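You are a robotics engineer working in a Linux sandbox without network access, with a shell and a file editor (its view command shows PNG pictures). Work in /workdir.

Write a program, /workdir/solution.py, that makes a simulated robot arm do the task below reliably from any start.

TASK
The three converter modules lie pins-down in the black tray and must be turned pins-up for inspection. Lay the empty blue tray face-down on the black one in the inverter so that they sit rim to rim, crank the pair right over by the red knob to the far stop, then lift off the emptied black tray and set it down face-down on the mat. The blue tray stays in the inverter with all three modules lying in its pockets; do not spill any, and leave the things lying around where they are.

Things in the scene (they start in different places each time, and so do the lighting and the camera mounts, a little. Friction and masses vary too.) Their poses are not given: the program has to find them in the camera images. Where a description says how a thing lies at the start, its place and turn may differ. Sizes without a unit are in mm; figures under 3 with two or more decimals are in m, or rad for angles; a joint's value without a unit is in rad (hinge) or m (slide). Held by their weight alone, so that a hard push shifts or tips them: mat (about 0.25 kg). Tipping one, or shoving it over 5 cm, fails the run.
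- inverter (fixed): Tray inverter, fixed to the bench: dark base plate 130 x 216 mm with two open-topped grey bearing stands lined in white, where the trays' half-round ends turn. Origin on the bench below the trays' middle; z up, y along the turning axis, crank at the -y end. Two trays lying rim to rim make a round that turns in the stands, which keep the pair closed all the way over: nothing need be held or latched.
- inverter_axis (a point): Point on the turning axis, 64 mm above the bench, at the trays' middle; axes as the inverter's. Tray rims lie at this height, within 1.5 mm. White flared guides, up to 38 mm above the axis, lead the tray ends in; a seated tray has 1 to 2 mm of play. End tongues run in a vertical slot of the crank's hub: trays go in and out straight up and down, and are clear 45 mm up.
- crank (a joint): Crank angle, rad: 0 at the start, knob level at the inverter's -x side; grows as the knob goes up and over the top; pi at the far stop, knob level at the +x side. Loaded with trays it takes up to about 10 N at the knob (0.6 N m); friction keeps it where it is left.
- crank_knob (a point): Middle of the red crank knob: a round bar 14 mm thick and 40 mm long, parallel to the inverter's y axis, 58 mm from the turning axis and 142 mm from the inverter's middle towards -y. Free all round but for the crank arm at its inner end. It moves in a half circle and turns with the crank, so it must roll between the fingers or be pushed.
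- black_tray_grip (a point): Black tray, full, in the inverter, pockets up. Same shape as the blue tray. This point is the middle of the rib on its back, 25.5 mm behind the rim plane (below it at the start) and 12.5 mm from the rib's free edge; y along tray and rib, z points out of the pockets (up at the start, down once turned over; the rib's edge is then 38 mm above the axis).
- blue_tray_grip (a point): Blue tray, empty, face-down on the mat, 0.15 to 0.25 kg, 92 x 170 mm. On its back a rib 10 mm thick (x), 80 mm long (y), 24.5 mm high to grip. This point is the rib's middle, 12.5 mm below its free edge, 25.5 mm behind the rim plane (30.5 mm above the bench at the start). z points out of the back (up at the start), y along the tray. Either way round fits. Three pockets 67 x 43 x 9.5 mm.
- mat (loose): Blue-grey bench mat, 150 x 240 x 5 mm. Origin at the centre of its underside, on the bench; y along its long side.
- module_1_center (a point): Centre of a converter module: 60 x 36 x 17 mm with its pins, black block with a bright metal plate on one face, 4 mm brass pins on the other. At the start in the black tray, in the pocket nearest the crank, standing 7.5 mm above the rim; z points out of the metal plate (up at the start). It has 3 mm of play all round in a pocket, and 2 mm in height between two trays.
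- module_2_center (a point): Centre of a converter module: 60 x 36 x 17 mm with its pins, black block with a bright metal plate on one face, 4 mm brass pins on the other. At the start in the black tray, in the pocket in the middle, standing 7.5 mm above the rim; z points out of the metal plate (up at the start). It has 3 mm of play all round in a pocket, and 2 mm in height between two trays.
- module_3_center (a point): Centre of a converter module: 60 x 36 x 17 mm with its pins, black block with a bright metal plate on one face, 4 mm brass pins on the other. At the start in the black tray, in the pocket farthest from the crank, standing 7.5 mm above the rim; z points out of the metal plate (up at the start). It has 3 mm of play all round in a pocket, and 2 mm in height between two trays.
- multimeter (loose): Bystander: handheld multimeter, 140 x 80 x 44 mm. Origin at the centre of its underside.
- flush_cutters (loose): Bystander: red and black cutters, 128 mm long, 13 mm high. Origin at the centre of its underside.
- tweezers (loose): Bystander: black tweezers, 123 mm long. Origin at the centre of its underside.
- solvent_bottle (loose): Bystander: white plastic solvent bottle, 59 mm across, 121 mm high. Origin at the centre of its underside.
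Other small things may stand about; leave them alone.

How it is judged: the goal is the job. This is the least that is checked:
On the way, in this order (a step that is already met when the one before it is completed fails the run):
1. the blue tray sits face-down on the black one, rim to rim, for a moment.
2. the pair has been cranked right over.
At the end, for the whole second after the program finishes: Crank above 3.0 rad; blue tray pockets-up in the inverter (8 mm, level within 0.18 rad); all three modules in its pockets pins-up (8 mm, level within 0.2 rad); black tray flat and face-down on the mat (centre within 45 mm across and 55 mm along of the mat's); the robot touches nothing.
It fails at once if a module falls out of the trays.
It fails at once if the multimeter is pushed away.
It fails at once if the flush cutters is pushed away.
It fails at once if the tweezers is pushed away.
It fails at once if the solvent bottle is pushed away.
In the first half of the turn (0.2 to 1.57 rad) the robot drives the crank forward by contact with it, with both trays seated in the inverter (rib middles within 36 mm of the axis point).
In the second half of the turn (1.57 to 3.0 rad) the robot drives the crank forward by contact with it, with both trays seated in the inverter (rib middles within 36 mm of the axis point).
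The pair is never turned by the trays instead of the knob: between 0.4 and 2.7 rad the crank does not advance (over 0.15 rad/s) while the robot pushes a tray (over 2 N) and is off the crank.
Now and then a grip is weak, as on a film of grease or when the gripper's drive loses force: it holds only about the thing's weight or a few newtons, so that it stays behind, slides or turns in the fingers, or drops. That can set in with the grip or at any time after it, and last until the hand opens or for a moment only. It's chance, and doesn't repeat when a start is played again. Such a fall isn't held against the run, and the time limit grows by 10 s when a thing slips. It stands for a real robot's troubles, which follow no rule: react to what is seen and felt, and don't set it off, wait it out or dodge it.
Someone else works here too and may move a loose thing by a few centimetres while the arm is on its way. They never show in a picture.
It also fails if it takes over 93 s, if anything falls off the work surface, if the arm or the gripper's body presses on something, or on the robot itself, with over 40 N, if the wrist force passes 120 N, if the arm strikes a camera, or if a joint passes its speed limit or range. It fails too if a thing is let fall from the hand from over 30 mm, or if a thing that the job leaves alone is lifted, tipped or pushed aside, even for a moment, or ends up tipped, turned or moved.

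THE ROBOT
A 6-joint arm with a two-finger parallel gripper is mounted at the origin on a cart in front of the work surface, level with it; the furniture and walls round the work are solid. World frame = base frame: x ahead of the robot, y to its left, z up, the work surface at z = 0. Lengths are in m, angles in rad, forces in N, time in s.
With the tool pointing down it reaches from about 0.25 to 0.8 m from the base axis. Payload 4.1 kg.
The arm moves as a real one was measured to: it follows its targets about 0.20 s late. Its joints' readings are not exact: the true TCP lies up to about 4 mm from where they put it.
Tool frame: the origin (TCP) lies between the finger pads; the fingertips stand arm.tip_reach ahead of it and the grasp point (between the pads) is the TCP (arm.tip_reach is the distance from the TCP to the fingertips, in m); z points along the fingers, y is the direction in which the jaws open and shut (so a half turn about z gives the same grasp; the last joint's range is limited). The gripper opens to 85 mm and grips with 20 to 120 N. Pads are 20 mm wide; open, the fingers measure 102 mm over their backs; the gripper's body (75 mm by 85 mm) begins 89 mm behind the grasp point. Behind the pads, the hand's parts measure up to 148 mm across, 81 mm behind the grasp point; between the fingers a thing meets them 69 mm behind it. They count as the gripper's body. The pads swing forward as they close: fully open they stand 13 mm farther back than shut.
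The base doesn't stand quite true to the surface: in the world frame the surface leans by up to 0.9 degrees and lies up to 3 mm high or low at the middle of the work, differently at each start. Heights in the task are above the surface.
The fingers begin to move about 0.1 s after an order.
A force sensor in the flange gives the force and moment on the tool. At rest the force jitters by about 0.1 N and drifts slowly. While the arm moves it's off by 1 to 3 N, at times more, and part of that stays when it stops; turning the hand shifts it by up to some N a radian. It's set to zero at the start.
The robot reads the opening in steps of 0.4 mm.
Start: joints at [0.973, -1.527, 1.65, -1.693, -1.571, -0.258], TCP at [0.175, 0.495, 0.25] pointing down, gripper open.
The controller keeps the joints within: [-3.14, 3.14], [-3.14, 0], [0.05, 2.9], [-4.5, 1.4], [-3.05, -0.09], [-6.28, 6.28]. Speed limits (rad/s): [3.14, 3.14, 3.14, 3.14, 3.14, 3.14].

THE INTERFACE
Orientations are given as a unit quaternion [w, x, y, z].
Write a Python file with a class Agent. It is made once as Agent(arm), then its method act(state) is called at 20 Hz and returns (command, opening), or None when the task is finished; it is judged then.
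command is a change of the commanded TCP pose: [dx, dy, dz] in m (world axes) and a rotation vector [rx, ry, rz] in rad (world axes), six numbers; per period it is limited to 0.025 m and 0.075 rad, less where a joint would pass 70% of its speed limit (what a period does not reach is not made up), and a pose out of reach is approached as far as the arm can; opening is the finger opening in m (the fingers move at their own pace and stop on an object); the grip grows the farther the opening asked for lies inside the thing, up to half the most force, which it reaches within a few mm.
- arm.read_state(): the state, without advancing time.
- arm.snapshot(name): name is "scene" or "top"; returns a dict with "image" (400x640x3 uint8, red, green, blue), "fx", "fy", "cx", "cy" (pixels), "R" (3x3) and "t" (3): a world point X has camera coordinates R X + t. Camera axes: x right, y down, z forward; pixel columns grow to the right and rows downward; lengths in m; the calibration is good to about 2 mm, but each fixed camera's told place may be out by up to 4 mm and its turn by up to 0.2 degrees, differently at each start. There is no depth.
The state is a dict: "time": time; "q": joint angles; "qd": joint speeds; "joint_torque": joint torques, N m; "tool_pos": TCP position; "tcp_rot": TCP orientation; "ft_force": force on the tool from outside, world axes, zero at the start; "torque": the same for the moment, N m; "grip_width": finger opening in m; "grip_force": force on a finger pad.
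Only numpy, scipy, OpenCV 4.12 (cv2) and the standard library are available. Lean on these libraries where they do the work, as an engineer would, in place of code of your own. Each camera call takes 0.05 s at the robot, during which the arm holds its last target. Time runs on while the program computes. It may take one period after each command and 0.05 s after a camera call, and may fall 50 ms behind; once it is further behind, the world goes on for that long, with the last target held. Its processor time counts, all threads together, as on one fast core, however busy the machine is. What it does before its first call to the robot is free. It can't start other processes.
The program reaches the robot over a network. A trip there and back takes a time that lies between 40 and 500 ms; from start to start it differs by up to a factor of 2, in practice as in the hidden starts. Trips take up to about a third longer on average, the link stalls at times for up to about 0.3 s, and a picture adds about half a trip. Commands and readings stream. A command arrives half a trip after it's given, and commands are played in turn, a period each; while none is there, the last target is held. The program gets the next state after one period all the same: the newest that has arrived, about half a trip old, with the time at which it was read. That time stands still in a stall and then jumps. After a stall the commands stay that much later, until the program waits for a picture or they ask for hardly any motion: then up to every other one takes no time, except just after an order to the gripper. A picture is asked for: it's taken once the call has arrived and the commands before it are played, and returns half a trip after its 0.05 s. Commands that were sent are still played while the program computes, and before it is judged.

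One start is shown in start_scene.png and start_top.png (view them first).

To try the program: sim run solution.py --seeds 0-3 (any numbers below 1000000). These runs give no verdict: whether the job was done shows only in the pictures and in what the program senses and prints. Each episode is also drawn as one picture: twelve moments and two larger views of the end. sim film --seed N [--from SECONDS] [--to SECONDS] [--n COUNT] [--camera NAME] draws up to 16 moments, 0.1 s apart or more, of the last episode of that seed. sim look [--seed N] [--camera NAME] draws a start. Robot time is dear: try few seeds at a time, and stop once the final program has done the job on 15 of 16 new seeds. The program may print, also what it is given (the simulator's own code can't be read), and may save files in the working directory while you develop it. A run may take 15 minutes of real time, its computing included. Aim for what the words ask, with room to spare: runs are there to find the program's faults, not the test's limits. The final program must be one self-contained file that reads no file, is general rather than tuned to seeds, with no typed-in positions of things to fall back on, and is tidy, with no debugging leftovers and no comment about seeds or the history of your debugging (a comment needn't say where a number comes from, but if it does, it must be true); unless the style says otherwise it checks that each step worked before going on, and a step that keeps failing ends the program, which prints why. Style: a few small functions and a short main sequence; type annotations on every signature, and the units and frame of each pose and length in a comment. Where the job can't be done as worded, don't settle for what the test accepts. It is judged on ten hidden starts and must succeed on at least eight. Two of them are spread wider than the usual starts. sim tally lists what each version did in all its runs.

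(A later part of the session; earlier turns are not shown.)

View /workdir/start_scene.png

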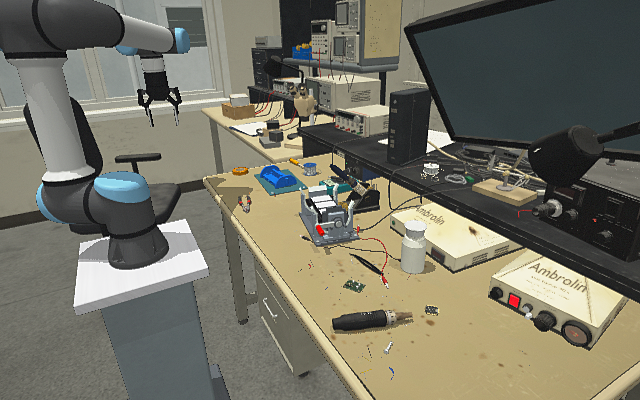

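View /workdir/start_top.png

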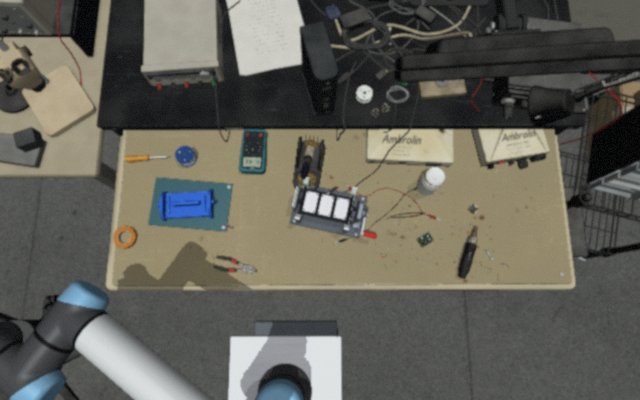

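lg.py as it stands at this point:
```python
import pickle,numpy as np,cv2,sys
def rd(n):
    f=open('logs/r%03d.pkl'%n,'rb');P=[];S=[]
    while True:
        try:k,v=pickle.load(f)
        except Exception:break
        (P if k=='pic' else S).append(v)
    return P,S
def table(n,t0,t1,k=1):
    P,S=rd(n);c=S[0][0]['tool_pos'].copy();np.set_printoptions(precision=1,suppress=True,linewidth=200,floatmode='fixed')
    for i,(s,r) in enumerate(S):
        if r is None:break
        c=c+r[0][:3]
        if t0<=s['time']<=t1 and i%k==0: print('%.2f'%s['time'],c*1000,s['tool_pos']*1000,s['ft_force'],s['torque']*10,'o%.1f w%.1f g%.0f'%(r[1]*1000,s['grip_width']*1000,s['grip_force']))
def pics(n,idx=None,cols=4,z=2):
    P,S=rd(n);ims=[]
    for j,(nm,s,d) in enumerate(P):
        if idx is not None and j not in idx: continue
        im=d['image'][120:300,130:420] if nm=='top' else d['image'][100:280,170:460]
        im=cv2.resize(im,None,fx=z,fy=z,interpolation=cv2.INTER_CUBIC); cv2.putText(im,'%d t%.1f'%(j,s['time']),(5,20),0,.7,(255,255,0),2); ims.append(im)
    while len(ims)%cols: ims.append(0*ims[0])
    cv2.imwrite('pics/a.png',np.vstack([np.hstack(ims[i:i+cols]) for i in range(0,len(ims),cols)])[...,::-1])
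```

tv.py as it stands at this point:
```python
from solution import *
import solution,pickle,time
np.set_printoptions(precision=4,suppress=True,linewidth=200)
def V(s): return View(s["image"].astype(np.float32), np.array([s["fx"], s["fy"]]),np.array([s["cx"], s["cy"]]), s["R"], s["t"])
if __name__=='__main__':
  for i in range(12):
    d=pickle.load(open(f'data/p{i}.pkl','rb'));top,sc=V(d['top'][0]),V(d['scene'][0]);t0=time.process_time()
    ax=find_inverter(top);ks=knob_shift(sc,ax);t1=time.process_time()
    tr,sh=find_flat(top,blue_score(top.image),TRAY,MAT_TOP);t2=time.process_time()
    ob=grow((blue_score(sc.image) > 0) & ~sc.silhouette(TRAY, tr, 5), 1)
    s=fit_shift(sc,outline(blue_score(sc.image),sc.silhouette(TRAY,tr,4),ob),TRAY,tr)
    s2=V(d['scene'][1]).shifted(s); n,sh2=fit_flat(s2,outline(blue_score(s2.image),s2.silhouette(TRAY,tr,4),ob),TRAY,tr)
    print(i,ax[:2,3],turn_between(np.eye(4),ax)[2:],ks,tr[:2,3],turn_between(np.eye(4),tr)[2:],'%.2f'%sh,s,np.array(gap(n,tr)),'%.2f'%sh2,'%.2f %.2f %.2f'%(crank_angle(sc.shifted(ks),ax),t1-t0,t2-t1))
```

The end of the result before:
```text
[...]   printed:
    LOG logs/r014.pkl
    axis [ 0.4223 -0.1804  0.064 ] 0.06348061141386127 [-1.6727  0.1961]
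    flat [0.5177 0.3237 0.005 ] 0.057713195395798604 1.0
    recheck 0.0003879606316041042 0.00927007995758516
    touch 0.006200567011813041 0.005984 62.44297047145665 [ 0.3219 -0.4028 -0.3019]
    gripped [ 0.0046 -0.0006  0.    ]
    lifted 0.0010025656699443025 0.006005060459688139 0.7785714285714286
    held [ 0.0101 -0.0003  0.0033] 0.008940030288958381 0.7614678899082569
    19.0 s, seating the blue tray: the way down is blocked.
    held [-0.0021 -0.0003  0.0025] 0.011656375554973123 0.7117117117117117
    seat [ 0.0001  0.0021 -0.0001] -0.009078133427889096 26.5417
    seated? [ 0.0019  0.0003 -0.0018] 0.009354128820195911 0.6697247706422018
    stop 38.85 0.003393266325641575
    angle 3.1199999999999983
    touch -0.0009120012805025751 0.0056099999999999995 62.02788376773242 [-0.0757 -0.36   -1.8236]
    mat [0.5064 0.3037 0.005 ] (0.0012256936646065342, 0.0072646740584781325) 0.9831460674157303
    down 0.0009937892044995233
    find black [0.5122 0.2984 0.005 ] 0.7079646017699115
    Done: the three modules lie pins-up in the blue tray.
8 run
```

```bash
cd /workdir; python3 -c "
from lg import *
print('20');table(8,11,21.3,4)
print('26');table(13,12.5,26,5)
print('27');table(14,12.5,19.2,4)
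print('25');table(12,33,47,5)
"
```

View /workdir/pics/film_28_25.png

```text
20
11.07 [470.3 -50.1 157.4] [474.8  44.0 157.4] [-3.6 -1.0 -2.8] [-0.4  0.4 -0.5] o0.0 w6.0 g62
11.27 [470.1 -86.0 157.4] [472.3 -15.8 157.3] [-3.4 -0.9 -2.0] [-0.9  0.4 -0.3] o0.0 w6.0 g62
11.47 [470.1 -95.0 157.4] [471.0 -62.9 157.3] [-2.1 -2.0 -1.9] [-1.5  0.5 -0.3] o0.0 w6.0 g62
11.67 [470.1 -95.0 157.4] [470.2 -88.1 157.2] [-2.3 -1.4 -1.4] [-1.3  0.3 -0.2] o0.0 w6.0 g62
11.87 [470.1 -95.0 157.4] [470.0 -93.9 157.2] [-2.7 -0.4 -1.9] [-0.3  0.3 -0.2] o0.0 w6.0 g62
12.24 [465.5 -93.8 150.6] [470.0 -94.9 157.3] [-2.7 -0.6 -1.8] [-0.1  0.4 -0.3] o0.0 w6.0 g62
12.44 [465.0 -93.7 149.9] [468.0 -94.5 154.4] [-3.1 -0.7 -1.5] [-0.2  0.2 -0.4] o0.0 w6.0 g62
12.64 [465.0 -93.7 149.9] [465.5 -93.8 150.6] [-2.8 -0.9 -2.1] [-0.1  0.5 -0.4] o0.0 w6.0 g62
12.84 [465.0 -93.7 148.9] [465.0 -93.7 149.8] [-2.4 -0.9 -1.5] [-0.1  0.3 -0.4] o0.0 w6.0 g62
13.04 [465.0 -93.5 146.1] [464.9 -93.7 149.6] [-2.5 -0.9 -1.6] [-0.2  0.3 -0.4] o0.0 w6.0 g62
13.24 [465.0 -93.4 143.8] [464.9 -93.5 147.3] [-2.6 -1.2 -1.8] [-0.2  0.4 -0.4] o0.0 w6.0 g62
13.44 [465.0 -93.3 141.6] [464.9 -93.5 145.1] [-2.6 -0.9 -1.6] [-0.1  0.2 -0.3] o0.0 w6.0 g62
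13.64 [465.0 -93.2 139.4] [464.9 -93.3 142.9] [-3.2 -1.2 -1.5] [-0.1  0.3 -0.4] o0.0 w6.0 g62
13.84 [465.0 -93.0 137.1] [464.9 -93.2 140.6] [-2.8 -0.9 -1.7] [-0.1  0.3 -0.4] o0.0 w6.0 g62
14.04 [465.0 -92.9 134.9] [464.9 -93.1 138.4] [-2.9 -1.1 -1.9] [-0.0  0.3 -0.4] o0.0 w6.0 g62
14.24 [465.0 -92.8 132.6] [464.9 -92.9 136.1] [-3.1 -1.1 -1.7] [-0.1  0.4 -0.3] o0.0 w6.0 g62
14.44 [465.0 -92.6 130.4] [464.9 -92.8 133.9] [-2.3 -0.7 -1.2] [-0.1  0.2 -0.4] o0.0 w6.0 g62
14.64 [465.0 -92.5 128.2] [464.9 -92.7 131.7] [-2.8 -1.2 -1.8] [-0.1  0.3 -0.4] o0.0 w6.0 g62
14.84 [465.0 -92.4 125.9] [464.9 -92.5 129.4] [-2.8 -0.8 -1.3] [-0.1  0.3 -0.4] o0.0 w6.0 g62
15.04 [465.0 -92.2 123.7] [464.9 -92.4 127.2] [-2.3 -1.1 -1.2] [-0.1  0.3 -0.3] o0.0 w6.0 g62
15.24 [465.0 -92.1 121.4] [464.9 -92.3 124.9] [-2.5 -1.3 -1.4] [-0.1  0.3 -0.4] o0.0 w6.0 g62
15.44 [465.0 -92.0 119.2] [464.9 -92.1 122.7] [-2.5 -0.9 -1.7] [-0.1  0.2 -0.3] o0.0 w6.0 g62
15.64 [465.0 -91.9 117.0] [465.0 -92.0 120.5] [-1.6 -0.9 -1.0] [ 0.3 -2.4 -1.0] o0.0 w6.0 g62
15.84 [465.0 -91.7 117.4] [465.5 -92.1 118.9] [-0.4  0.7  8.1] [ 1.6 -6.3 -2.9] o0.0 w6.0 g63
16.04 [465.0 -91.4 117.0] [465.7 -92.1 118.5] [-2.0  0.9 13.1] [ 0.9  0.1 -2.7] o0.0 w6.0 g64
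16.24 [465.0 -91.2 116.8] [465.8 -92.0 118.3] [-2.8  0.1 16.1] [-1.4  2.8 -2.3] o0.0 w6.0 g64
16.44 [465.0 -91.1 116.7] [465.9 -91.9 118.2] [-3.1 -1.2 17.2] [-4.7  3.9 -1.7] o0.0 w6.0 g64
16.64 [465.0 -91.0 116.6] [465.9 -91.9 118.1] [-2.8 -1.8 18.4] [-7.4  4.7 -1.2] o0.0 w6.0 g64
16.84 [465.0 -90.9 116.5] [465.9 -91.8 118.0] [-3.0 -2.7 18.6] [-9.0  5.1 -0.9] o0.0 w6.0 g64
17.04 [465.0 -90.9 116.5] [465.9 -91.8 118.0] [-3.3 -2.5 19.3] [-10.1   5.5  -0.8] o0.0 w6.0 g64
17.24 [465.0 -90.8 116.5] [465.9 -91.8 118.0] [-3.2 -2.9 19.1] [-10.8   5.7  -0.8] o0.0 w6.0 g64
17.44 [465.0 -90.8 116.5] [466.0 -91.8 118.0] [-3.5 -3.0 19.4] [-11.3   6.0  -0.7] o0.0 w6.0 g64
17.64 [465.2 -90.6 115.8] [465.9 -91.2 117.3] [1.1 0.2 7.9] [ -3.9 -12.0  -3.1] o0.0 w6.0 g63
17.84 [465.3 -90.4 115.5] [466.0 -91.1 117.0] [0.1 0.2 9.2] [-4.1 -8.5 -2.4] o0.0 w6.0 g63
18.04 [465.4 -90.3 115.2] [466.1 -91.0 116.7] [-0.9 -0.6 10.0] [-7.0 -5.8 -1.8] o0.0 w6.0 g63
18.24 [465.4 -90.1 114.8] [466.1 -90.9 116.3] [-0.7 -1.0 10.0] [-9.4 -4.8 -0.9] o0.0 w6.0 g63
18.44 [465.5 -90.0 114.5] [466.1 -90.8 116.0] [-1.3 -1.5 10.1] [-10.8  -4.3  -0.9] o0.0 w6.0 g63
18.64 [465.5 -89.9 114.1] [466.2 -90.7 115.6] [-1.3 -1.6  8.8] [-11.1  -4.6  -1.0] o0.0 w6.0 g63
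18.84 [465.5 -89.8 113.8] [466.2 -90.6 115.3] [-1.4 -1.8 10.7] [-11.8  -3.3  -1.0] o0.0 w6.0 g63
19.04 [465.5 -89.7 113.4] [466.2 -90.5 114.9] [-1.2 -1.4  9.8] [-11.5  -3.8  -0.9] o0.0 w6.0 g63
19.24 [465.5 -89.7 113.0] [466.2 -90.4 114.5] [-0.9 -1.4  9.2] [-9.9 -4.3 -0.9] o0.0 w6.0 g63
19.44 [465.6 -89.6 112.7] [466.2 -90.4 114.2] [-1.2 -1.9 10.4] [-12.1  -2.8  -1.0] o0.0 w6.0 g63
19.64 [465.6 -89.5 112.3] [466.2 -90.3 113.8] [-1.2 -2.0  9.6] [-11.9  -3.2  -1.0] o0.0 w6.0 g63
19.84 [465.6 -89.4 112.0] [466.2 -90.2 113.5] [-1.6 -0.9  9.8] [-10.5  -2.0  -0.8] o0.0 w6.0 g63
20.04 [465.6 -89.3 111.6] [466.2 -90.1 113.1] [-1.4 -1.4  9.9] [-11.8  -2.3  -1.0] o0.0 w6.0 g63
20.24 [465.6 -89.2 111.2] [466.2 -90.0 112.7] [-1.3 -1.0  9.6] [-11.4  -2.8  -1.0] o0.0 w6.0 g63
20.44 [465.6 -89.1 110.9] [466.3 -89.9 112.4] [-2.1 -2.0 10.9] [-12.4  -1.5  -1.0] o0.0 w6.0 g64
20.64 [465.6 -89.0 110.5] [466.3 -89.8 112.0] [-2.1 -1.8 10.1] [-11.5  -2.0  -1.2] o0.0 w6.0 g64
20.84 [465.6 -89.0 111.8] [466.3 -89.7 111.6] [-2.1 -1.4  9.5] [-10.9  -2.5  -1.0] o28.0 w6.0 g64
21.04 [465.6 -89.0 111.8] [465.8 -89.2 111.7] [-2.5 -0.9  0.3] [ 0.2  0.6 -0.4] o28.0 w14.2 g0
21.24 [465.6 -89.0 113.0] [465.6 -89.0 111.7] [-2.6 -0.8 -0.0] [ 0.1  0.3 -0.3] o28.0 w28.0 g0
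26
12.79 [ 558.0 -203.6  147.1] [ 561.0 -204.9  155.4] [-0.2  0.5 -1.4] [0.2 0.1 0.0] o0.0 w6.0 g62
13.04 [ 558.0 -203.6  147.1] [ 558.9 -204.0  149.5] [-0.1 -0.1 -1.9] [0.3 0.3 0.1] o0.0 w6.0 g62
13.29 [ 558.0 -203.6  147.1] [ 558.0 -203.6  147.1] [ 0.1  0.5 -1.5] [-0.0  0.1  0.1] o0.0 w6.0 g62
13.54 [ 558.0 -203.5  143.3] [ 557.9 -203.6  146.8] [ 0.0  0.5 -1.3] [0.0 0.1 0.2] o0.0 w6.0 g62
13.79 [ 558.0 -203.3  140.5] [ 557.9 -203.4  144.0] [ 0.3  0.5 -1.9] [0.2 0.2 0.2] o0.0 w6.0 g62
14.04 [ 558.0 -203.2  137.8] [ 557.9 -203.3  141.3] [ 0.1  0.5 -1.8] [0.2 0.1 0.1] o0.0 w6.0 g62
14.29 [ 558.0 -203.0  135.0] [ 557.9 -203.2  138.5] [ 0.3  0.6 -2.1] [0.3 0.1 0.2] o0.0 w6.0 g62
14.54 [ 558.0 -202.9  132.3] [ 557.9 -203.0  135.8] [-0.0  0.3 -1.8] [0.2 0.1 0.0] o0.0 w6.0 g62
14.79 [ 558.0 -202.7  129.5] [ 557.9 -202.9  133.0] [ 0.2  0.2 -1.7] [0.2 0.2 0.1] o0.0 w6.0 g62
15.04 [ 558.0 -202.6  126.7] [ 557.9 -202.7  130.2] [ 0.2 -0.2 -1.8] [0.1 0.2 0.1] o0.0 w6.0 g62
15.29 [ 558.0 -202.5  124.0] [ 557.9 -202.6  127.5] [ 0.3  0.1 -2.3] [0.2 0.2 0.2] o0.0 w6.0 g62
15.54 [ 558.0 -202.4  121.2] [ 557.9 -202.5  124.7] [-0.2  0.3 -1.8] [0.1 0.2 0.0] o0.0 w6.0 g62
15.79 [ 558.0 -202.2  118.6] [ 558.1 -202.4  122.1] [ 1.2  0.1 -0.6] [ 1.1 -4.0 -0.9] o0.0 w6.0 g62
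16.04 [ 558.1 -202.1  116.2] [ 558.4 -202.2  119.7] [4.5 0.7 1.4] [  2.7 -12.2  -2.6] o0.0 w6.0 g63
16.29 [ 558.4 -201.8  116.4] [ 559.0 -202.2  117.9] [5.8 2.0 8.4] [  3.6 -17.7  -4.1] o0.0 w6.0 g63
16.54 [ 558.8 -201.6  116.1] [ 559.3 -202.1  117.6] [5.3 1.2 7.5] [  0.3 -15.1  -3.0] o0.0 w6.0 g63
16.79 [ 558.9 -201.4  115.9] [ 559.5 -202.0  117.4] [3.3 1.0 9.5] [-1.8 -8.5 -2.2] o0.0 w6.0 g63
17.04 [ 559.0 -201.3  115.7] [ 559.7 -202.0  117.2] [ 1.6  0.0 11.5] [-3.9 -4.5 -1.3] o0.0 w6.0 g64
17.29 [ 559.0 -201.2  115.6] [ 559.7 -201.9  117.1] [ 1.8 -0.6 12.3] [-5.8 -2.5 -0.6] o0.0 w6.0 g64
17.54 [ 559.0 -201.1  115.5] [ 559.8 -201.9  117.0] [ 1.0 -0.8 13.1] [-7.1 -1.5 -0.4] o0.0 w6.0 g64
17.79 [ 559.0 -201.1  115.5] [ 559.8 -201.9  117.0] [ 1.1 -1.3 13.8] [-7.8 -1.1 -0.3] o0.0 w6.0 g64
18.04 [ 559.0 -201.0  115.4] [ 559.8 -201.9  116.9] [ 0.9 -0.9 13.7] [-8.2 -0.9 -0.3] o0.0 w6.0 g64
18.29 [ 559.0 -201.0  115.4] [ 559.8 -201.8  116.9] [ 0.9 -1.4 13.7] [-8.8 -0.8 -0.2] o0.0 w6.0 g64
18.54 [ 559.0 -201.0  115.4] [ 559.8 -201.8  116.9] [ 0.8 -1.3 13.7] [-9.1 -0.8 -0.2] o0.0 w6.0 g64
18.79 [ 559.0 -201.0  115.4] [ 559.8 -201.8  116.9] [ 1.0 -1.5 13.8] [-9.5 -0.8 -0.3] o0.0 w6.0 g64
19.04 [ 559.8 -201.8  120.9] [ 559.8 -201.8  116.9] [ 1.1 -1.4 13.7] [-9.5 -0.8 -0.3] o0.0 w6.0 g64
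19.29 [ 559.8 -201.9  130.7] [ 559.6 -201.7  118.7] [-0.2 -0.3 -1.7] [0.0 0.1 0.0] o0.0 w6.0 g62
19.54 [ 559.8 -201.9  139.3] [ 559.7 -201.8  127.3] [-0.1  0.2 -2.0] [0.3 0.3 0.1] o0.0 w6.0 g62
19.79 [ 559.8 -201.9  148.1] [ 559.7 -201.8  136.1] [ 0.1  0.3 -2.8] [ 0.3  0.2 -0.0] o0.0 w6.0 g62
20.04 [ 559.8 -201.9  156.9] [ 559.7 -201.8  144.9] [ 0.1  0.0 -2.1] [0.4 0.3 0.1] o0.0 w6.0 g62
20.29 [ 559.8 -201.9  162.2] [ 559.7 -201.8  153.7] [ 0.3  0.5 -2.4] [0.4 0.3 0.0] o0.0 w6.0 g62
20.54 [ 559.8 -201.9  162.2] [ 559.8 -201.8  160.8] [-0.1  0.6 -1.9] [0.4 0.3 0.1] o0.0 w6.0 g62
20.98 [ 560.8 -200.6  149.9] [ 559.7 -201.8  162.0] [-0.0  0.4 -2.4] [0.4 0.4 0.1] o0.0 w6.0 g62
21.23 [ 561.2 -200.1  145.6] [ 560.4 -201.1  154.8] [ 0.2  0.2 -1.8] [0.2 0.1 0.0] o0.0 w6.0 g62
21.48 [ 561.2 -200.1  145.6] [ 561.0 -200.1  146.5] [-0.1  0.4 -1.7] [ 0.1 -0.0  0.0] o0.0 w6.0 g62
21.73 [ 561.2 -200.1  143.6] [ 561.1 -200.1  145.5] [ 0.3  0.1 -1.8] [0.1 0.2 0.1] o0.0 w6.0 g62
21.98 [ 561.2 -199.9  140.9] [ 561.1 -200.0  144.4] [-0.2  0.6 -1.6] [0.2 0.1 0.2] o0.0 w6.0 g62
22.23 [ 561.2 -199.8  138.0] [ 561.1 -199.9  141.5] [ 0.1  0.2 -1.6] [0.1 0.1 0.0] o0.0 w6.0 g62
22.48 [ 561.2 -199.6  135.2] [ 561.1 -199.7  138.7] [ 0.3  0.1 -1.1] [0.1 0.1 0.2] o0.0 w6.0 g62
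22.73 [ 561.2 -199.5  132.5] [ 561.1 -199.6  136.0] [ 0.2  0.1 -1.5] [0.1 0.1 0.2] o0.0 w6.0 g62
22.98 [ 561.2 -199.3  129.7] [ 561.1 -199.4  133.2] [ 0.2  0.0 -1.8] [0.1 0.1 0.1] o0.0 w6.0 g62
23.23 [ 561.2 -199.2  126.9] [ 561.1 -199.3  130.4] [-0.0  0.3 -1.4] [ 0.1  0.1 -0.0] o0.0 w6.0 g62
23.48 [ 561.2 -199.0  124.2] [ 561.1 -199.2  127.7] [-0.2  0.3 -1.7] [0.1 0.0 0.0] o0.0 w6.0 g62
23.73 [ 561.2 -198.9  121.4] [ 561.1 -199.0  124.9] [ 0.1  0.1 -1.9] [0.1 0.1 0.1] o0.0 w6.0 g62
23.98 [ 561.2 -198.7  118.7] [ 561.1 -198.8  122.2] [-0.2  0.4 -1.8] [0.2 0.1 0.2] o0.0 w6.0 g62
24.23 [ 561.2 -198.5  115.9] [ 561.1 -198.7  119.4] [ 0.0  0.2 -1.3] [0.2 0.0 0.2] o0.0 w6.0 g62
24.48 [ 561.2 -198.4  113.2] [ 561.2 -198.5  116.7] [ 1.3  0.7 -1.3] [ 0.6 -3.1  1.1] o0.0 w6.0 g62
24.73 [ 561.2 -198.2  110.6] [ 561.2 -198.3  114.1] [ 1.2  0.1 -1.1] [ 0.3 -3.9  1.1] o0.0 w6.0 g62
24.98 [ 561.2 -198.1  107.8] [ 561.2 -198.2  111.3] [ 0.7  0.1 -1.5] [ 0.2 -2.9  0.8] o0.0 w6.0 g62
25.23 [ 561.2 -197.9  105.1] [ 561.2 -198.1  108.6] [-0.0  0.7 -1.6] [ 0.2 -2.3  0.6] o0.0 w6.0 g62
25.48 [ 561.2 -197.9  102.7] [ 561.3 -198.4  106.2] [ 0.9 -3.6  1.5] [-9.7 -1.6  0.5] o0.0 w6.0 g62
25.73 [ 561.2 -197.9  104.9] [ 561.4 -198.9  104.1] [ 0.4 -7.5  4.4] [-19.0  -1.2   0.2] o28.0 w6.0 g63
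25.98 [ 561.2 -197.9  104.9] [ 561.2 -198.1  104.3] [-0.1  0.5  0.1] [0.3 0.1 0.1] o28.0 w20.6 g0
27
12.52 [ 412.1 -179.2  148.4] [ 414.6 -179.4  152.7] [ 0.2  2.2 -1.8] [1.0 0.2 0.1] o0.0 w6.0 g62
12.72 [ 412.1 -179.2  148.4] [ 412.4 -179.2  149.0] [ 0.3  2.1 -1.5] [ 1.0 -0.1 -0.0] o0.0 w6.0 g62
12.92 [ 412.1 -179.1  146.4] [ 412.1 -179.1  148.4] [ 0.4  2.5 -1.4] [ 1.1 -0.1 -0.0] o0.0 w6.0 g62
13.12 [ 412.1 -179.0  144.5] [ 412.1 -179.1  148.0] [ 0.2  2.5 -1.0] [ 1.0 -0.0  0.0] o0.0 w6.0 g62
13.32 [ 412.1 -178.9  142.1] [ 412.0 -179.0  145.6] [ 0.3  2.2 -1.4] [ 0.9 -0.1 -0.0] o0.0 w6.0 g62
13.52 [ 412.1 -178.8  140.2] [ 412.0 -178.9  143.7] [ 0.5  2.1 -1.1] [ 0.9 -0.0 -0.0] o0.0 w6.0 g62
13.72 [ 412.1 -178.7  138.1] [ 412.0 -178.8  141.6] [ 0.4  2.3 -1.2] [ 1.0 -0.0  0.1] o0.0 w6.0 g62
13.92 [ 412.1 -178.6  136.0] [ 412.0 -178.7  139.5] [ 0.3  2.1 -1.4] [ 0.9 -0.2  0.0] o0.0 w6.0 g62
14.12 [ 412.1 -178.5  133.9] [ 412.0 -178.6  137.4] [ 0.4  2.6 -1.4] [ 1.0 -0.0 -0.0] o0.0 w6.0 g62
14.32 [ 412.1 -178.4  131.9] [ 412.0 -178.5  135.4] [ 0.6  1.9 -2.0] [ 0.9 -0.1 -0.0] o0.0 w6.0 g62
14.52 [ 412.1 -178.3  129.8] [ 412.0 -178.4  133.3] [ 0.2  2.1 -1.3] [ 0.9 -0.0 -0.0] o0.0 w6.0 g62
14.72 [ 412.1 -178.0  130.0] [ 412.2 -178.1  131.5] [-1.4  8.1  6.5] [13.8  5.2 -0.7] o0.0 w6.0 g63
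14.92 [ 411.9 -177.4  128.8] [ 412.3 -177.8  130.3] [-2.4 11.2 11.2] [19.6  7.3 -1.0] o0.0 w6.0 g64
15.12 [ 411.8 -176.8  128.4] [ 412.4 -177.5  129.9] [-1.8 10.7 11.7] [18.3  4.8 -0.5] o0.0 w6.0 g64
15.32 [ 411.8 -176.2  127.9] [ 412.3 -177.0  129.4] [-1.0  9.9 11.1] [16.8  2.3  0.0] o0.0 w6.0 g64
15.52 [ 411.7 -175.9  124.7] [ 411.8 -176.5  128.2] [ 0.0  2.0 -1.7] [0.9 0.0 0.1] o0.0 w6.0 g62
15.72 [ 411.7 -175.8  123.4] [ 411.7 -176.1  126.9] [ 0.6  1.9 -1.1] [0.9 0.0 0.0] o0.0 w6.0 g62
15.92 [ 411.7 -175.8  121.2] [ 411.7 -175.9  124.7] [-0.1  2.0 -1.6] [0.9 0.1 0.0] o0.0 w6.0 g62
16.12 [ 411.7 -175.7  119.1] [ 411.7 -175.8  122.6] [-0.3  1.8 -1.3] [ 0.9  0.0 -0.0] o0.0 w6.0 g62
16.32 [ 411.7 -175.6  117.1] [ 411.7 -175.7  120.6] [-0.2  1.1 -1.0] [ 0.8 -0.1 -0.1] o0.0 w6.0 g62
16.52 [ 411.7 -175.5  117.4] [ 412.1 -175.7  118.9] [2.1 2.9 4.4] [ 2.1 -7.0 -1.5] o0.0 w6.0 g63
16.72 [ 411.8 -175.2  116.3] [ 412.5 -175.9  117.8] [ 0.9  5.5 17.6] [ 6.6 -1.1 -2.4] o0.0 w6.0 g64
16.92 [ 411.8 -175.0  116.3] [ 412.6 -175.9  117.8] [ 1.3  4.0 16.6] [ 2.8 -0.9 -1.9] o0.0 w6.0 g64
17.12 [ 411.8 -174.8  116.2] [ 412.6 -175.8  117.7] [ 1.2  2.8 18.3] [-0.9  0.1 -1.3] o0.0 w6.0 g64
17.32 [ 411.8 -174.7  116.1] [ 412.6 -175.8  117.6] [ 1.0  2.0 18.7] [-4.3  0.4 -0.7] o0.0 w6.0 g64
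17.52 [ 411.8 -174.6  116.1] [ 412.7 -175.7  117.6] [ 1.2  1.0 18.9] [-7.0  0.5 -0.4] o0.0 w6.0 g64
17.72 [ 411.8 -174.6  116.1] [ 412.7 -175.7  117.6] [ 1.3  0.5 18.4] [-8.8  0.6 -0.3] o0.0 w6.0 g64
17.92 [ 411.8 -174.6  116.1] [ 412.7 -175.7  117.6] [ 1.0  0.5 19.1] [-9.4  0.8 -0.4] o0.0 w6.0 g64
18.07 [ 411.8 -174.6  116.1] [ 412.7 -175.7  117.6] [ 0.9  0.1 19.2] [-9.6  0.9 -0.4] o0.0 w6.0 g64
18.32 [ 411.8 -174.6  116.1] [ 412.7 -175.7  117.6] [ 1.3  0.0 19.3] [-9.6  1.0 -0.4] o0.0 w6.0 g64
18.52 [ 411.8 -174.6  116.0] [ 412.7 -175.7  117.5] [ 0.7 -0.2 19.2] [-9.5  0.9 -0.4] o0.0 w6.0 g64
18.72 [ 411.8 -174.6  116.0] [ 412.7 -175.7  117.5] [ 1.3  0.1 19.7] [-9.5  1.0 -0.4] o0.0 w6.0 g64
18.92 [ 412.7 -175.7  117.5] [ 412.7 -175.7  117.5] [ 0.8  0.4 19.2] [-9.6  0.9 -0.4] o0.0 w6.0 g64
19.12 [ 412.7 -175.7  125.5] [ 412.7 -175.7  117.6] [ 1.0  0.4 18.5] [-9.3  1.0 -0.4] o0.0 w6.0 g64
25
33.23 [516.8 -59.0 165.0] [ 537.4 -137.8  165.0] [-0.2 -0.5  0.2] [-0.8 -0.1 -0.0] o28.0 w28.0 g0
33.48 [504.9 -13.3 165.0] [524.1 -84.8 165.1] [ 0.6 -0.9  0.0] [ 0.1  0.0 -0.1] o28.0 w28.0 g0
33.73 [503.5  -8.1 156.8] [510.2 -31.5 165.1] [-0.1  0.4  1.2] [ 1.2  0.3 -0.0] o28.0 w28.0 g0
33.98 [503.5  -8.1 124.2] [504.5 -10.6 161.9] [-0.1  0.3  1.5] [0.5 0.3 0.0] o28.0 w28.0 g0
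34.23 [503.5  -8.1 104.1] [503.9  -8.3 138.0] [-0.1  0.2  0.9] [ 0.1 -0.0  0.0] o28.0 w28.0 g0
34.48 [503.5  -8.1 104.1] [503.5  -8.1 111.2] [-0.2 -0.0 -0.4] [ 0.0 -0.0  0.0] o28.0 w28.0 g0
34.73 [503.5  -8.1 104.1] [503.5  -8.0 104.7] [-0.1 -0.2  0.9] [0.1 0.1 0.0] o28.0 w28.0 g0
34.98 [503.5  -8.1 101.6] [503.5  -8.0 104.1] [-0.1 -0.2  0.8] [0.1 0.0 0.0] o28.0 w28.0 g0
35.23 [503.5  -8.1 100.3] [503.5  -8.1 102.8] [-0.3 -0.4  0.7] [0.1 0.1 0.0] o28.0 w28.0 g0
35.48 [503.5  -8.1  98.7] [503.5  -8.1 101.2] [-0.2 -0.4  0.4] [0.1 0.0 0.0] o28.0 w28.0 g0
35.73 [503.5  -8.1  96.9] [503.5  -8.0  99.4] [-0.2 -0.0  0.6] [ 0.1  0.0 -0.1] o28.0 w28.0 g0
35.98 [503.5  -8.1  95.1] [503.5  -8.0  97.6] [-0.0 -0.3  0.5] [ 0.0  0.0 -0.0] o28.0 w28.0 g0
36.23 [503.5  -8.1  93.4] [503.5  -8.1  95.9] [-0.1 -0.1  0.4] [0.1 0.0 0.0] o28.0 w28.0 g0
36.48 [503.5  -8.1  95.2] [503.8  -8.1  94.6] [-0.9  0.0  7.1] [0.8 1.4 0.2] o28.0 w28.0 g3
36.73 [503.5  -8.1  99.2] [503.9  -8.1  94.4] [-0.5 -0.1  4.0] [-0.2 -0.2 -0.2] o0.0 w28.0 g2
36.98 [503.5  -8.1  99.2] [503.6  -8.1  97.7] [-0.5 -0.3  0.6] [-0.0  0.1 -0.1] o0.0 w27.3 g0
37.23 [503.5  -8.1  99.2] [503.6  -8.1  99.1] [ 0.8  0.3 -0.9] [-0.4 -2.4 -0.1] o0.0 w5.6 g62
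37.48 [503.5  -8.1 109.2] [503.5  -8.1  99.2] [ 1.1 -0.2 -1.8] [-0.5 -3.5 -0.4] o0.0 w5.6 g62
37.73 [503.6  -8.1 116.3] [503.5  -8.0 104.3] [ 0.7  0.1 -2.5] [-0.5 -3.8 -0.8] o0.0 w5.6 g62
37.98 [503.6  -8.1 124.2] [503.6  -8.1 112.2] [ 1.5 -0.5 -2.7] [-0.5 -4.2 -0.9] o0.0 w5.6 g62
38.23 [503.6  -8.1 132.0] [503.5  -8.0 120.0] [-0.0 -0.2 -2.3] [ 0.2  0.3 -0.0] o0.0 w5.6 g62
38.48 [503.6  -8.1 139.7] [503.5  -8.0 127.7] [-0.2 -0.6 -2.2] [0.3 0.2 0.0] o0.0 w5.6 g62
38.73 [503.6  -8.1 147.4] [503.5  -8.0 135.4] [-0.8 -0.4 -2.6] [ 0.2  0.0 -0.0] o0.0 w5.6 g62
38.98 [503.6  -8.1 155.1] [503.5  -8.0 143.1] [-0.3 -0.5 -2.2] [ 0.3  0.2 -0.0] o0.0 w5.6 g62
39.23 [502.9  -8.0 159.7] [503.4  -8.0 150.7] [ 0.2 -0.1 -2.1] [0.1 0.0 0.0] o0.0 w4.5 g66
39.48 [496.8  -2.5 159.7] [503.4  -8.0 157.7] [-0.2  0.0 -2.7] [ 0.1 -0.1  0.0] o0.0 w4.5 g66
39.73 [488.4  27.8 159.6] [500.0  -6.1 159.3] [-0.1 -1.2 -1.8] [-0.3 -0.1 -0.0] o0.0 w4.5 g66
39.98 [482.0  94.0 159.5] [492.8  10.5 159.4] [-0.3 -1.5 -1.8] [-1.1  0.0 -0.1] o0.0 w4.5 g66
40.23 [479.1 180.4 159.4] [485.9  58.1 159.4] [-0.2 -0.8 -2.2] [-1.2  0.3 -0.0] o0.0 w4.5 g66
40.48 [478.6 243.8 159.3] [481.9 134.8 159.4] [-1.1  0.9 -3.4] [ 0.2  0.2 -0.0] o0.0 w4.5 g66
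40.73 [478.6 250.8 159.2] [479.9 211.9 159.3] [-0.7  0.6 -1.6] [ 2.0  0.2 -0.1] o0.0 w4.5 g66
40.98 [478.6 250.8 159.2] [478.7 246.2 159.1] [-0.5  0.8 -2.0] [ 1.4  0.1 -0.0] o0.0 w4.5 g66
41.48 [478.3 251.8 159.2] [478.4 250.7 159.0] [-0.3 -0.3 -2.0] [ 0.3  0.1 -0.1] o0.0 w4.5 g66
41.73 [478.1 259.0 159.2] [478.3 251.1 159.0] [-0.2 -1.0 -1.7] [-0.4 -0.1 -0.1] o0.0 w4.5 g66
41.98 [478.1 259.0 159.2] [478.0 257.3 159.0] [-0.5 -0.1 -2.1] [ 0.5  0.1 -0.0] o0.0 w4.5 g66
42.23 [478.1 259.0 144.6] [477.9 258.8 159.0] [ 0.1 -0.4 -2.2] [0.1 0.2 0.0] o0.0 w4.5 g66
42.48 [478.1 259.0 103.5] [478.1 259.0 152.5] [-0.3 -0.5 -0.5] [ 0.2  0.0 -0.1] o0.0 w4.5 g66
42.73 [478.1 259.0  69.3] [478.3 259.1 120.8] [-0.2 -1.2 -1.5] [ 0.1  0.1 -0.1] o0.0 w4.5 g66
42.98 [478.1 259.0  65.2] [478.1 259.0  82.7] [-0.3 -0.5 -2.3] [ 0.1 -0.0 -0.0] o0.0 w4.5 g66
43.23 [478.1 259.0  65.2] [477.9 259.0  66.9] [ 0.4 -0.2 -2.2] [ 0.1  0.0 -0.0] o0.0 w4.5 g66
43.48 [478.1 259.0  64.2] [477.9 259.0  65.2] [ 0.2  0.1 -2.1] [ 0.0  0.2 -0.1] o0.0 w4.5 g66
43.73 [478.1 259.0  60.8] [477.9 259.0  64.8] [-0.1 -0.6 -1.5] [ 0.2  0.1 -0.0] o0.0 w4.5 g66
43.98 [478.1 259.0  57.7] [477.9 259.0  61.7] [ 0.2 -0.2 -1.8] [0.1 0.1 0.0] o0.0 w4.5 g66
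44.23 [478.1 259.0  54.8] [477.9 259.0  58.8] [ 0.2  0.1 -1.2] [ 0.1 -0.0  0.0] o0.0 w4.5 g66
44.48 [478.1 259.0  51.9] [477.9 259.0  55.9] [-0.4 -0.4 -1.4] [ 0.1  0.0 -0.0] o0.0 w4.5 g66
44.73 [478.1 259.0  49.0] [477.9 259.0  53.0] [ 0.0 -0.1 -1.8] [ 0.1 -0.0  0.0] o0.0 w4.5 g66
44.98 [478.1 259.0  46.2] [478.0 259.0  50.2] [0.1 0.3 1.2] [-0.0  0.7 -0.0] o0.0 w4.5 g66
45.23 [478.1 259.0  48.4] [478.6 259.2  48.3] [-5.9 -1.4 24.5] [-7.7 20.5 -0.2] o28.0 w4.5 g69
45.48 [478.1 259.0  48.4] [479.0 259.3  48.3] [1.2 1.0 4.7] [-0.7 -0.9  0.1] o28.0 w8.2 g24
45.73 [478.1 259.0  49.7] [478.1 259.0  48.3] [0.1 0.0 0.2] [-0.1  0.1  0.0] o28.0 w28.0 g0
45.98 [478.1 259.0  85.3] [478.0 259.0  48.8] [-0.0 -0.2  0.0] [-0.1 -0.1 -0.0] o28.0 w28.0 g0
46.23 [478.1 259.0 138.0] [478.1 259.0  68.8] [ 0.0  0.0 -0.2] [ 0.1  0.0 -0.0] o28.0 w28.0 g0
46.48 [478.1 259.0 165.0] [478.7 259.2 115.7] [-0.5 -0.1  0.2] [-0.0 -0.0 -0.0] o28.0 w28.0 g0
46.73 [478.1 259.0 165.0] [478.6 259.2 155.1] [-0.5  0.4  1.1] [ 0.1 -0.0 -0.1] o28.0 w28.0 g0
46.98 [478.1 259.0 165.0] [478.1 259.0 164.1] [-0.0 -0.2 -0.1] [ 0.1  0.1 -0.1] o28.0 w28.0 g0
```

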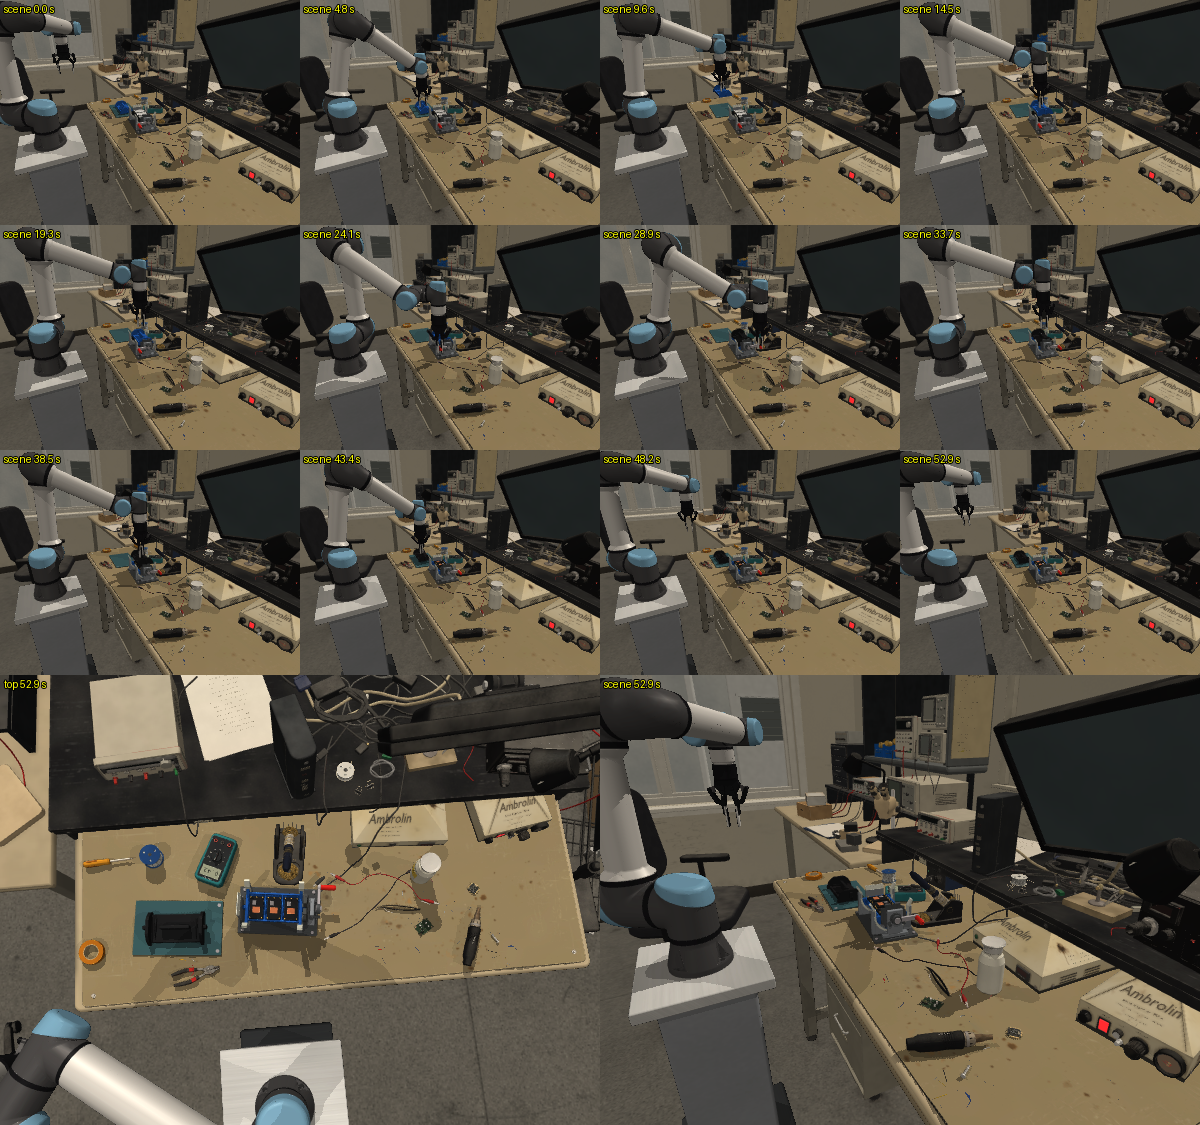

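```bash
cd /workdir; cat > tv4.py <<'E'
from tv import *
from lg import rd
PL=[box((-.030,.030),(y-.018,y+.018),(.0075,)) for y in (-POCKET_PITCH,0,POCKET_PITCH)]
a=np.linspace(0,2*np.pi,12,endpoint=False)
KN=[np.array([[-.058+.007*np.cos(t),y,.007*np.sin(t)] for t in a for y in (-.1245,-.1625)])]
def draw(v,items,c,z=7,w=45,h=38):
    u,vv=v.project(c).astype(int);im=cv2.resize(v.image[vv-h:vv+h,u-w:u+w].astype(np.uint8),None,fx=z,fy=z,interpolation=0)
    for sh,wh,col in items:
        for p in sh: cv2.polylines(im,[cv2.convexHull(((v.project(apply(wh,p))-[u-w,vv-h]+.5)*z).astype(np.int32))],True,col)
    return im
def seated_pic(n):
    P,S=rd(n)
    for nm,s,d in P:
        if nm=='scene' and s['time']>14 and s['grip_width']>.02 and abs(s['tool_pos'][2]-.165)<.002: return V(d)
if __name__=='__main__':
  cols=[]
  for n in (13,14,11):
    P,S=rd(n);top,sc=V(P[0][2]),V(P[1][2]);ax=find_inverter(top);ks=knob_shift(sc,ax)
    c=apply(ax,np.array([-.01,-.05,0.01]))
    cols.append(np.vstack([draw(sc.shifted(ks),[(PL,ax,(0,255,0)),(KN,ax,(0,255,255))],c),draw(seated_pic(n).shifted(ks),[(TRAY,ax,(255,255,0))],c)]))
  cv2.imwrite('pics/a.png',np.hstack(cols)[...,::-1])
E
python3 tv4.py
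```

View /workdir/pics/a.png

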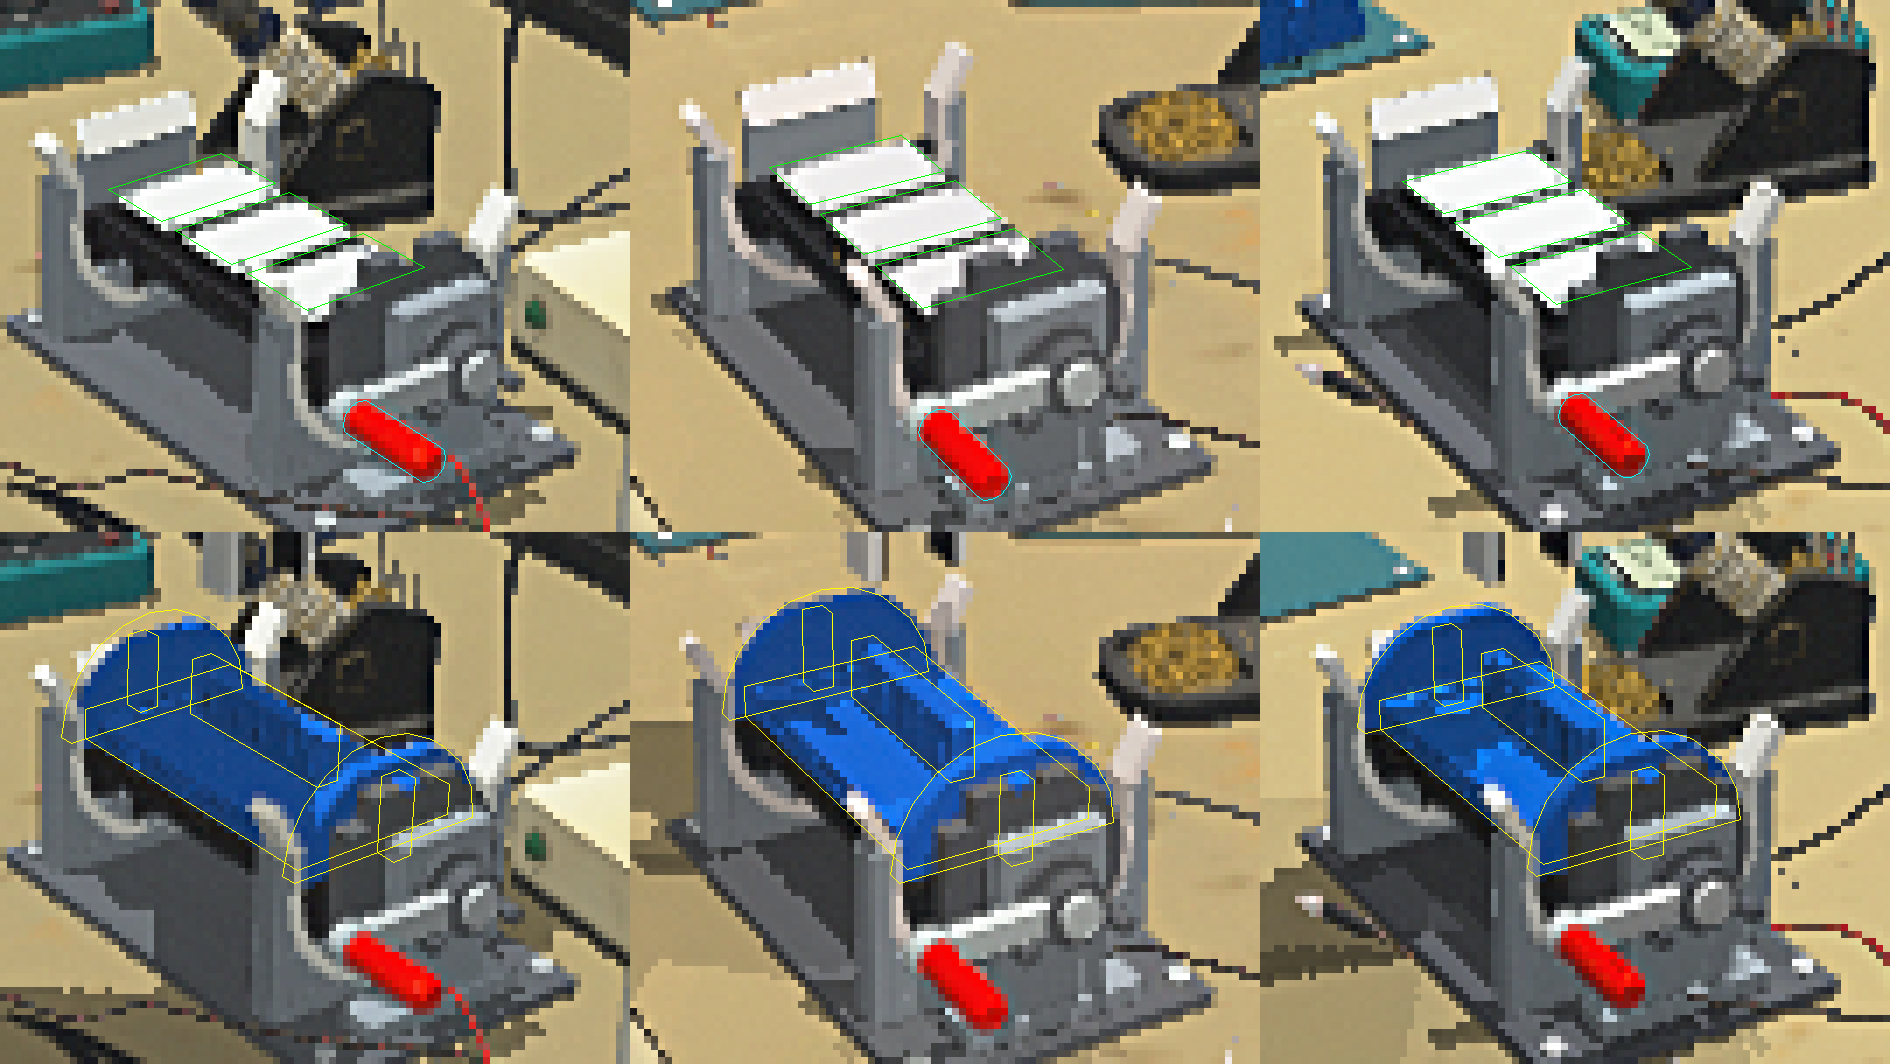

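```bash
cd /workdir; cat > tv5.py <<'E'
from tv4 import *
BASE=[box((-.064,.064),(-.116,.100),(-.064,-.057))]
def plate_outline(v,ax):
    m=v.silhouette(PL,ax);g=v.image.min(2)
    return outline(g-0.7*np.percentile(g[m],70),cv2.erode(m.astype(np.uint8),np.ones((3,3)))>0)
def yaws(top,ax):
    f,s=fit_flat(top,plate_outline(top,ax),PL,ax)
    r,gg,b=cv2.split(top.image);sc=0.09-(r-b)/(r+b+10)
    pts=outline(sc,top.silhouette(BASE,ax));pts=pts[abs(misfit(top,pts,BASE,ax))<2]
    fb,sb=fit_flat(top,pts,BASE,ax)
    kp=outline(red_score(top.image)-.05,top.silhouette(KN,ax))
    x,sk=solve(lambda x:misfit(top,kp,KN,f@pose(turn=UP*(x[0]-turn_between(ax,f)[2]))),(0.02,))
    return np.r_[turn_between(ax,f)[2],turn_between(ax,fb)[2],x[0]]*1000,(np.linalg.inv(ax)@fb)[:2,3]*1000,sb,sk
np.set_printoptions(precision=1)
R=[]
for n in [3,5,6]+list(range(7,15)):
    P,S=rd(n);top,sc=V(P[0][2]),V(P[1][2]);ax=find_inverter(top);ks=knob_shift(sc,ax)
    y=yaws(top,ax);R.append(y[0])
    ax2=ax@pose(turn=UP*np.mean(y[0][1:])/1000)
    v=sc.shifted(ks);ps=ks+fit_shift(v,plate_outline(v,ax2),PL,ax2)
    out=[]
    for sh,A in ((ks,ax),(ps,ax2)):
        v=seated_pic(n).shifted(sh);t,s=fit_held(v,outline(blue_score(v.image),v.silhouette(TRAY,A,4)),A,A[:3,0]);out+=[(np.linalg.inv(A)@t)[[0,2],3]*1000,round(gap(t,A)[1],3)]
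    print(n,*y[:2],'%.2f %.2f'%y[2:],ps-ks,*out)
for i in range(12):
    top=V(pickle.load(open(f'data/p{i}.pkl','rb'))['top'][0]);y=yaws(top,find_inverter(top));R.append(y[0]);print(i,*y[:2],'%.2f %.2f'%y[2:])
R=np.array(R);print(R.mean(0),R.std(0),(R[:,0]-R[:,1]).std(),(R[:,2]-R[:,1]).std(),(R[:,0]-R[:,2]).std())
E
python3 tv5.py
```

```text
3 [ 1.8 -1.7 -5.5] [ 0.9 -1.3] 0.82 1.00 [0.2 0.5] [ 1.2 -2.2] 0.013 [ 0.5 -0.2] 0.011
5 [ 6.3  4.2 -2.8] [ 1.1 -1.5] 0.84 1.00 [0.4 0.4] [ 1.1 -1.3] 0.016 [-0.   0.1] 0.016
6 [-5.   5.6  8.5] [-0.3 -1.1] 0.83 0.83 [0.7 1.4] [ 0. -4.] 0.004 [-1.7  1. ] 0.003
7 [-9.4 -1.4 -1.5] [ 1.4 -2. ] 0.97 1.00 [0.4 1.4] [ 0.7 -2.8] 0.012 [-0.8  2. ] 0.01
8 [-5.5 -2.  -1.6] [ 2.  -1.2] 0.94 1.00 [1.1 1.7] [-0.7  8.6] 0.162 [-4.3 15. ] 0.159
9 [ 0.2  0.5 -0.9] [-0.4 -1.2] 0.89 1.00 [0.6 1.4] [ 1.1 -4.2] 0.004 [-0.8  0.8] 0.007
10 [-15.4   0.1   0.9] [-0.  -1.8] 0.86 0.92 [0.4 1.5] [ 0.2 -3.9] 0.011 [-1.1  1.2] 0.008
11 [-7.   2.2  0. ] [ 1.6 -2.2] 0.89 0.38 [-0.3  0.2] [-0.1 -0.5] 0.01 [ 1.  -0.3] 0.011
12 [-0.7 -0.8 -1.8] [-0.6 -2.4] 0.88 0.97 [0.7 1.3] [ 1.8 -3.2] 0.009 [-0.6  1.8] 0.008
13 [-16.7 -11.9  -3.3] [ 1.4 -2.6] 0.96 0.94 [0.9 1.2] [ 5.2 -5.3] 0.0 [ 1.5 -0.4] 0.002
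14 [9.1 4.  0. ] [ 0.8 -2. ] 0.95 1.00 [0.9 0.8] [ 1.9 -1.8] 0.009 [-0.7  1.3] 0.012
0 [-2.6 -2.5  1.2] [ 0.2 -2.1] 0.92 0.97
1 [ 1.8 -1.7 -5.5] [ 0.9 -1.3] 0.82 1.00
2 [-2.5  6.9  7.7] [ 1.5 -2.1] 0.99 0.95
3 [-13.6  -2.7   2.9] [ 1.  -1.7] 0.98 0.95
4 [-6.6 -1.  -0.4] [ 0.4 -2.4] 0.82 1.00
5 [-11.3   7.8   6.2] [ 1.  -0.8] 0.92 0.91
6 [-5.   5.6  8.5] [-0.3 -1.1] 0.83 0.83
7 [ 0.4  1.2 -0.3] [ 0.5 -2.1] 0.92 1.00
8 [ 6.3  4.2 -2.8] [ 1.1 -1.5] 0.84 1.00
9 [-3.1 -3.4  0. ] [-0.6 -2.4] 0.93 0.94
10 [-6.7 -1.9  2.9] [ 0.  -2.3] 0.97 0.92
11 [-17.4  -3.2   0.9] [ 0.8 -3.4] 0.98 0.89
[-4.5  0.4  0.6] [7.1 4.3 3.9] 6.601426281891366 3.8671715919751786 9.05992488079629
```

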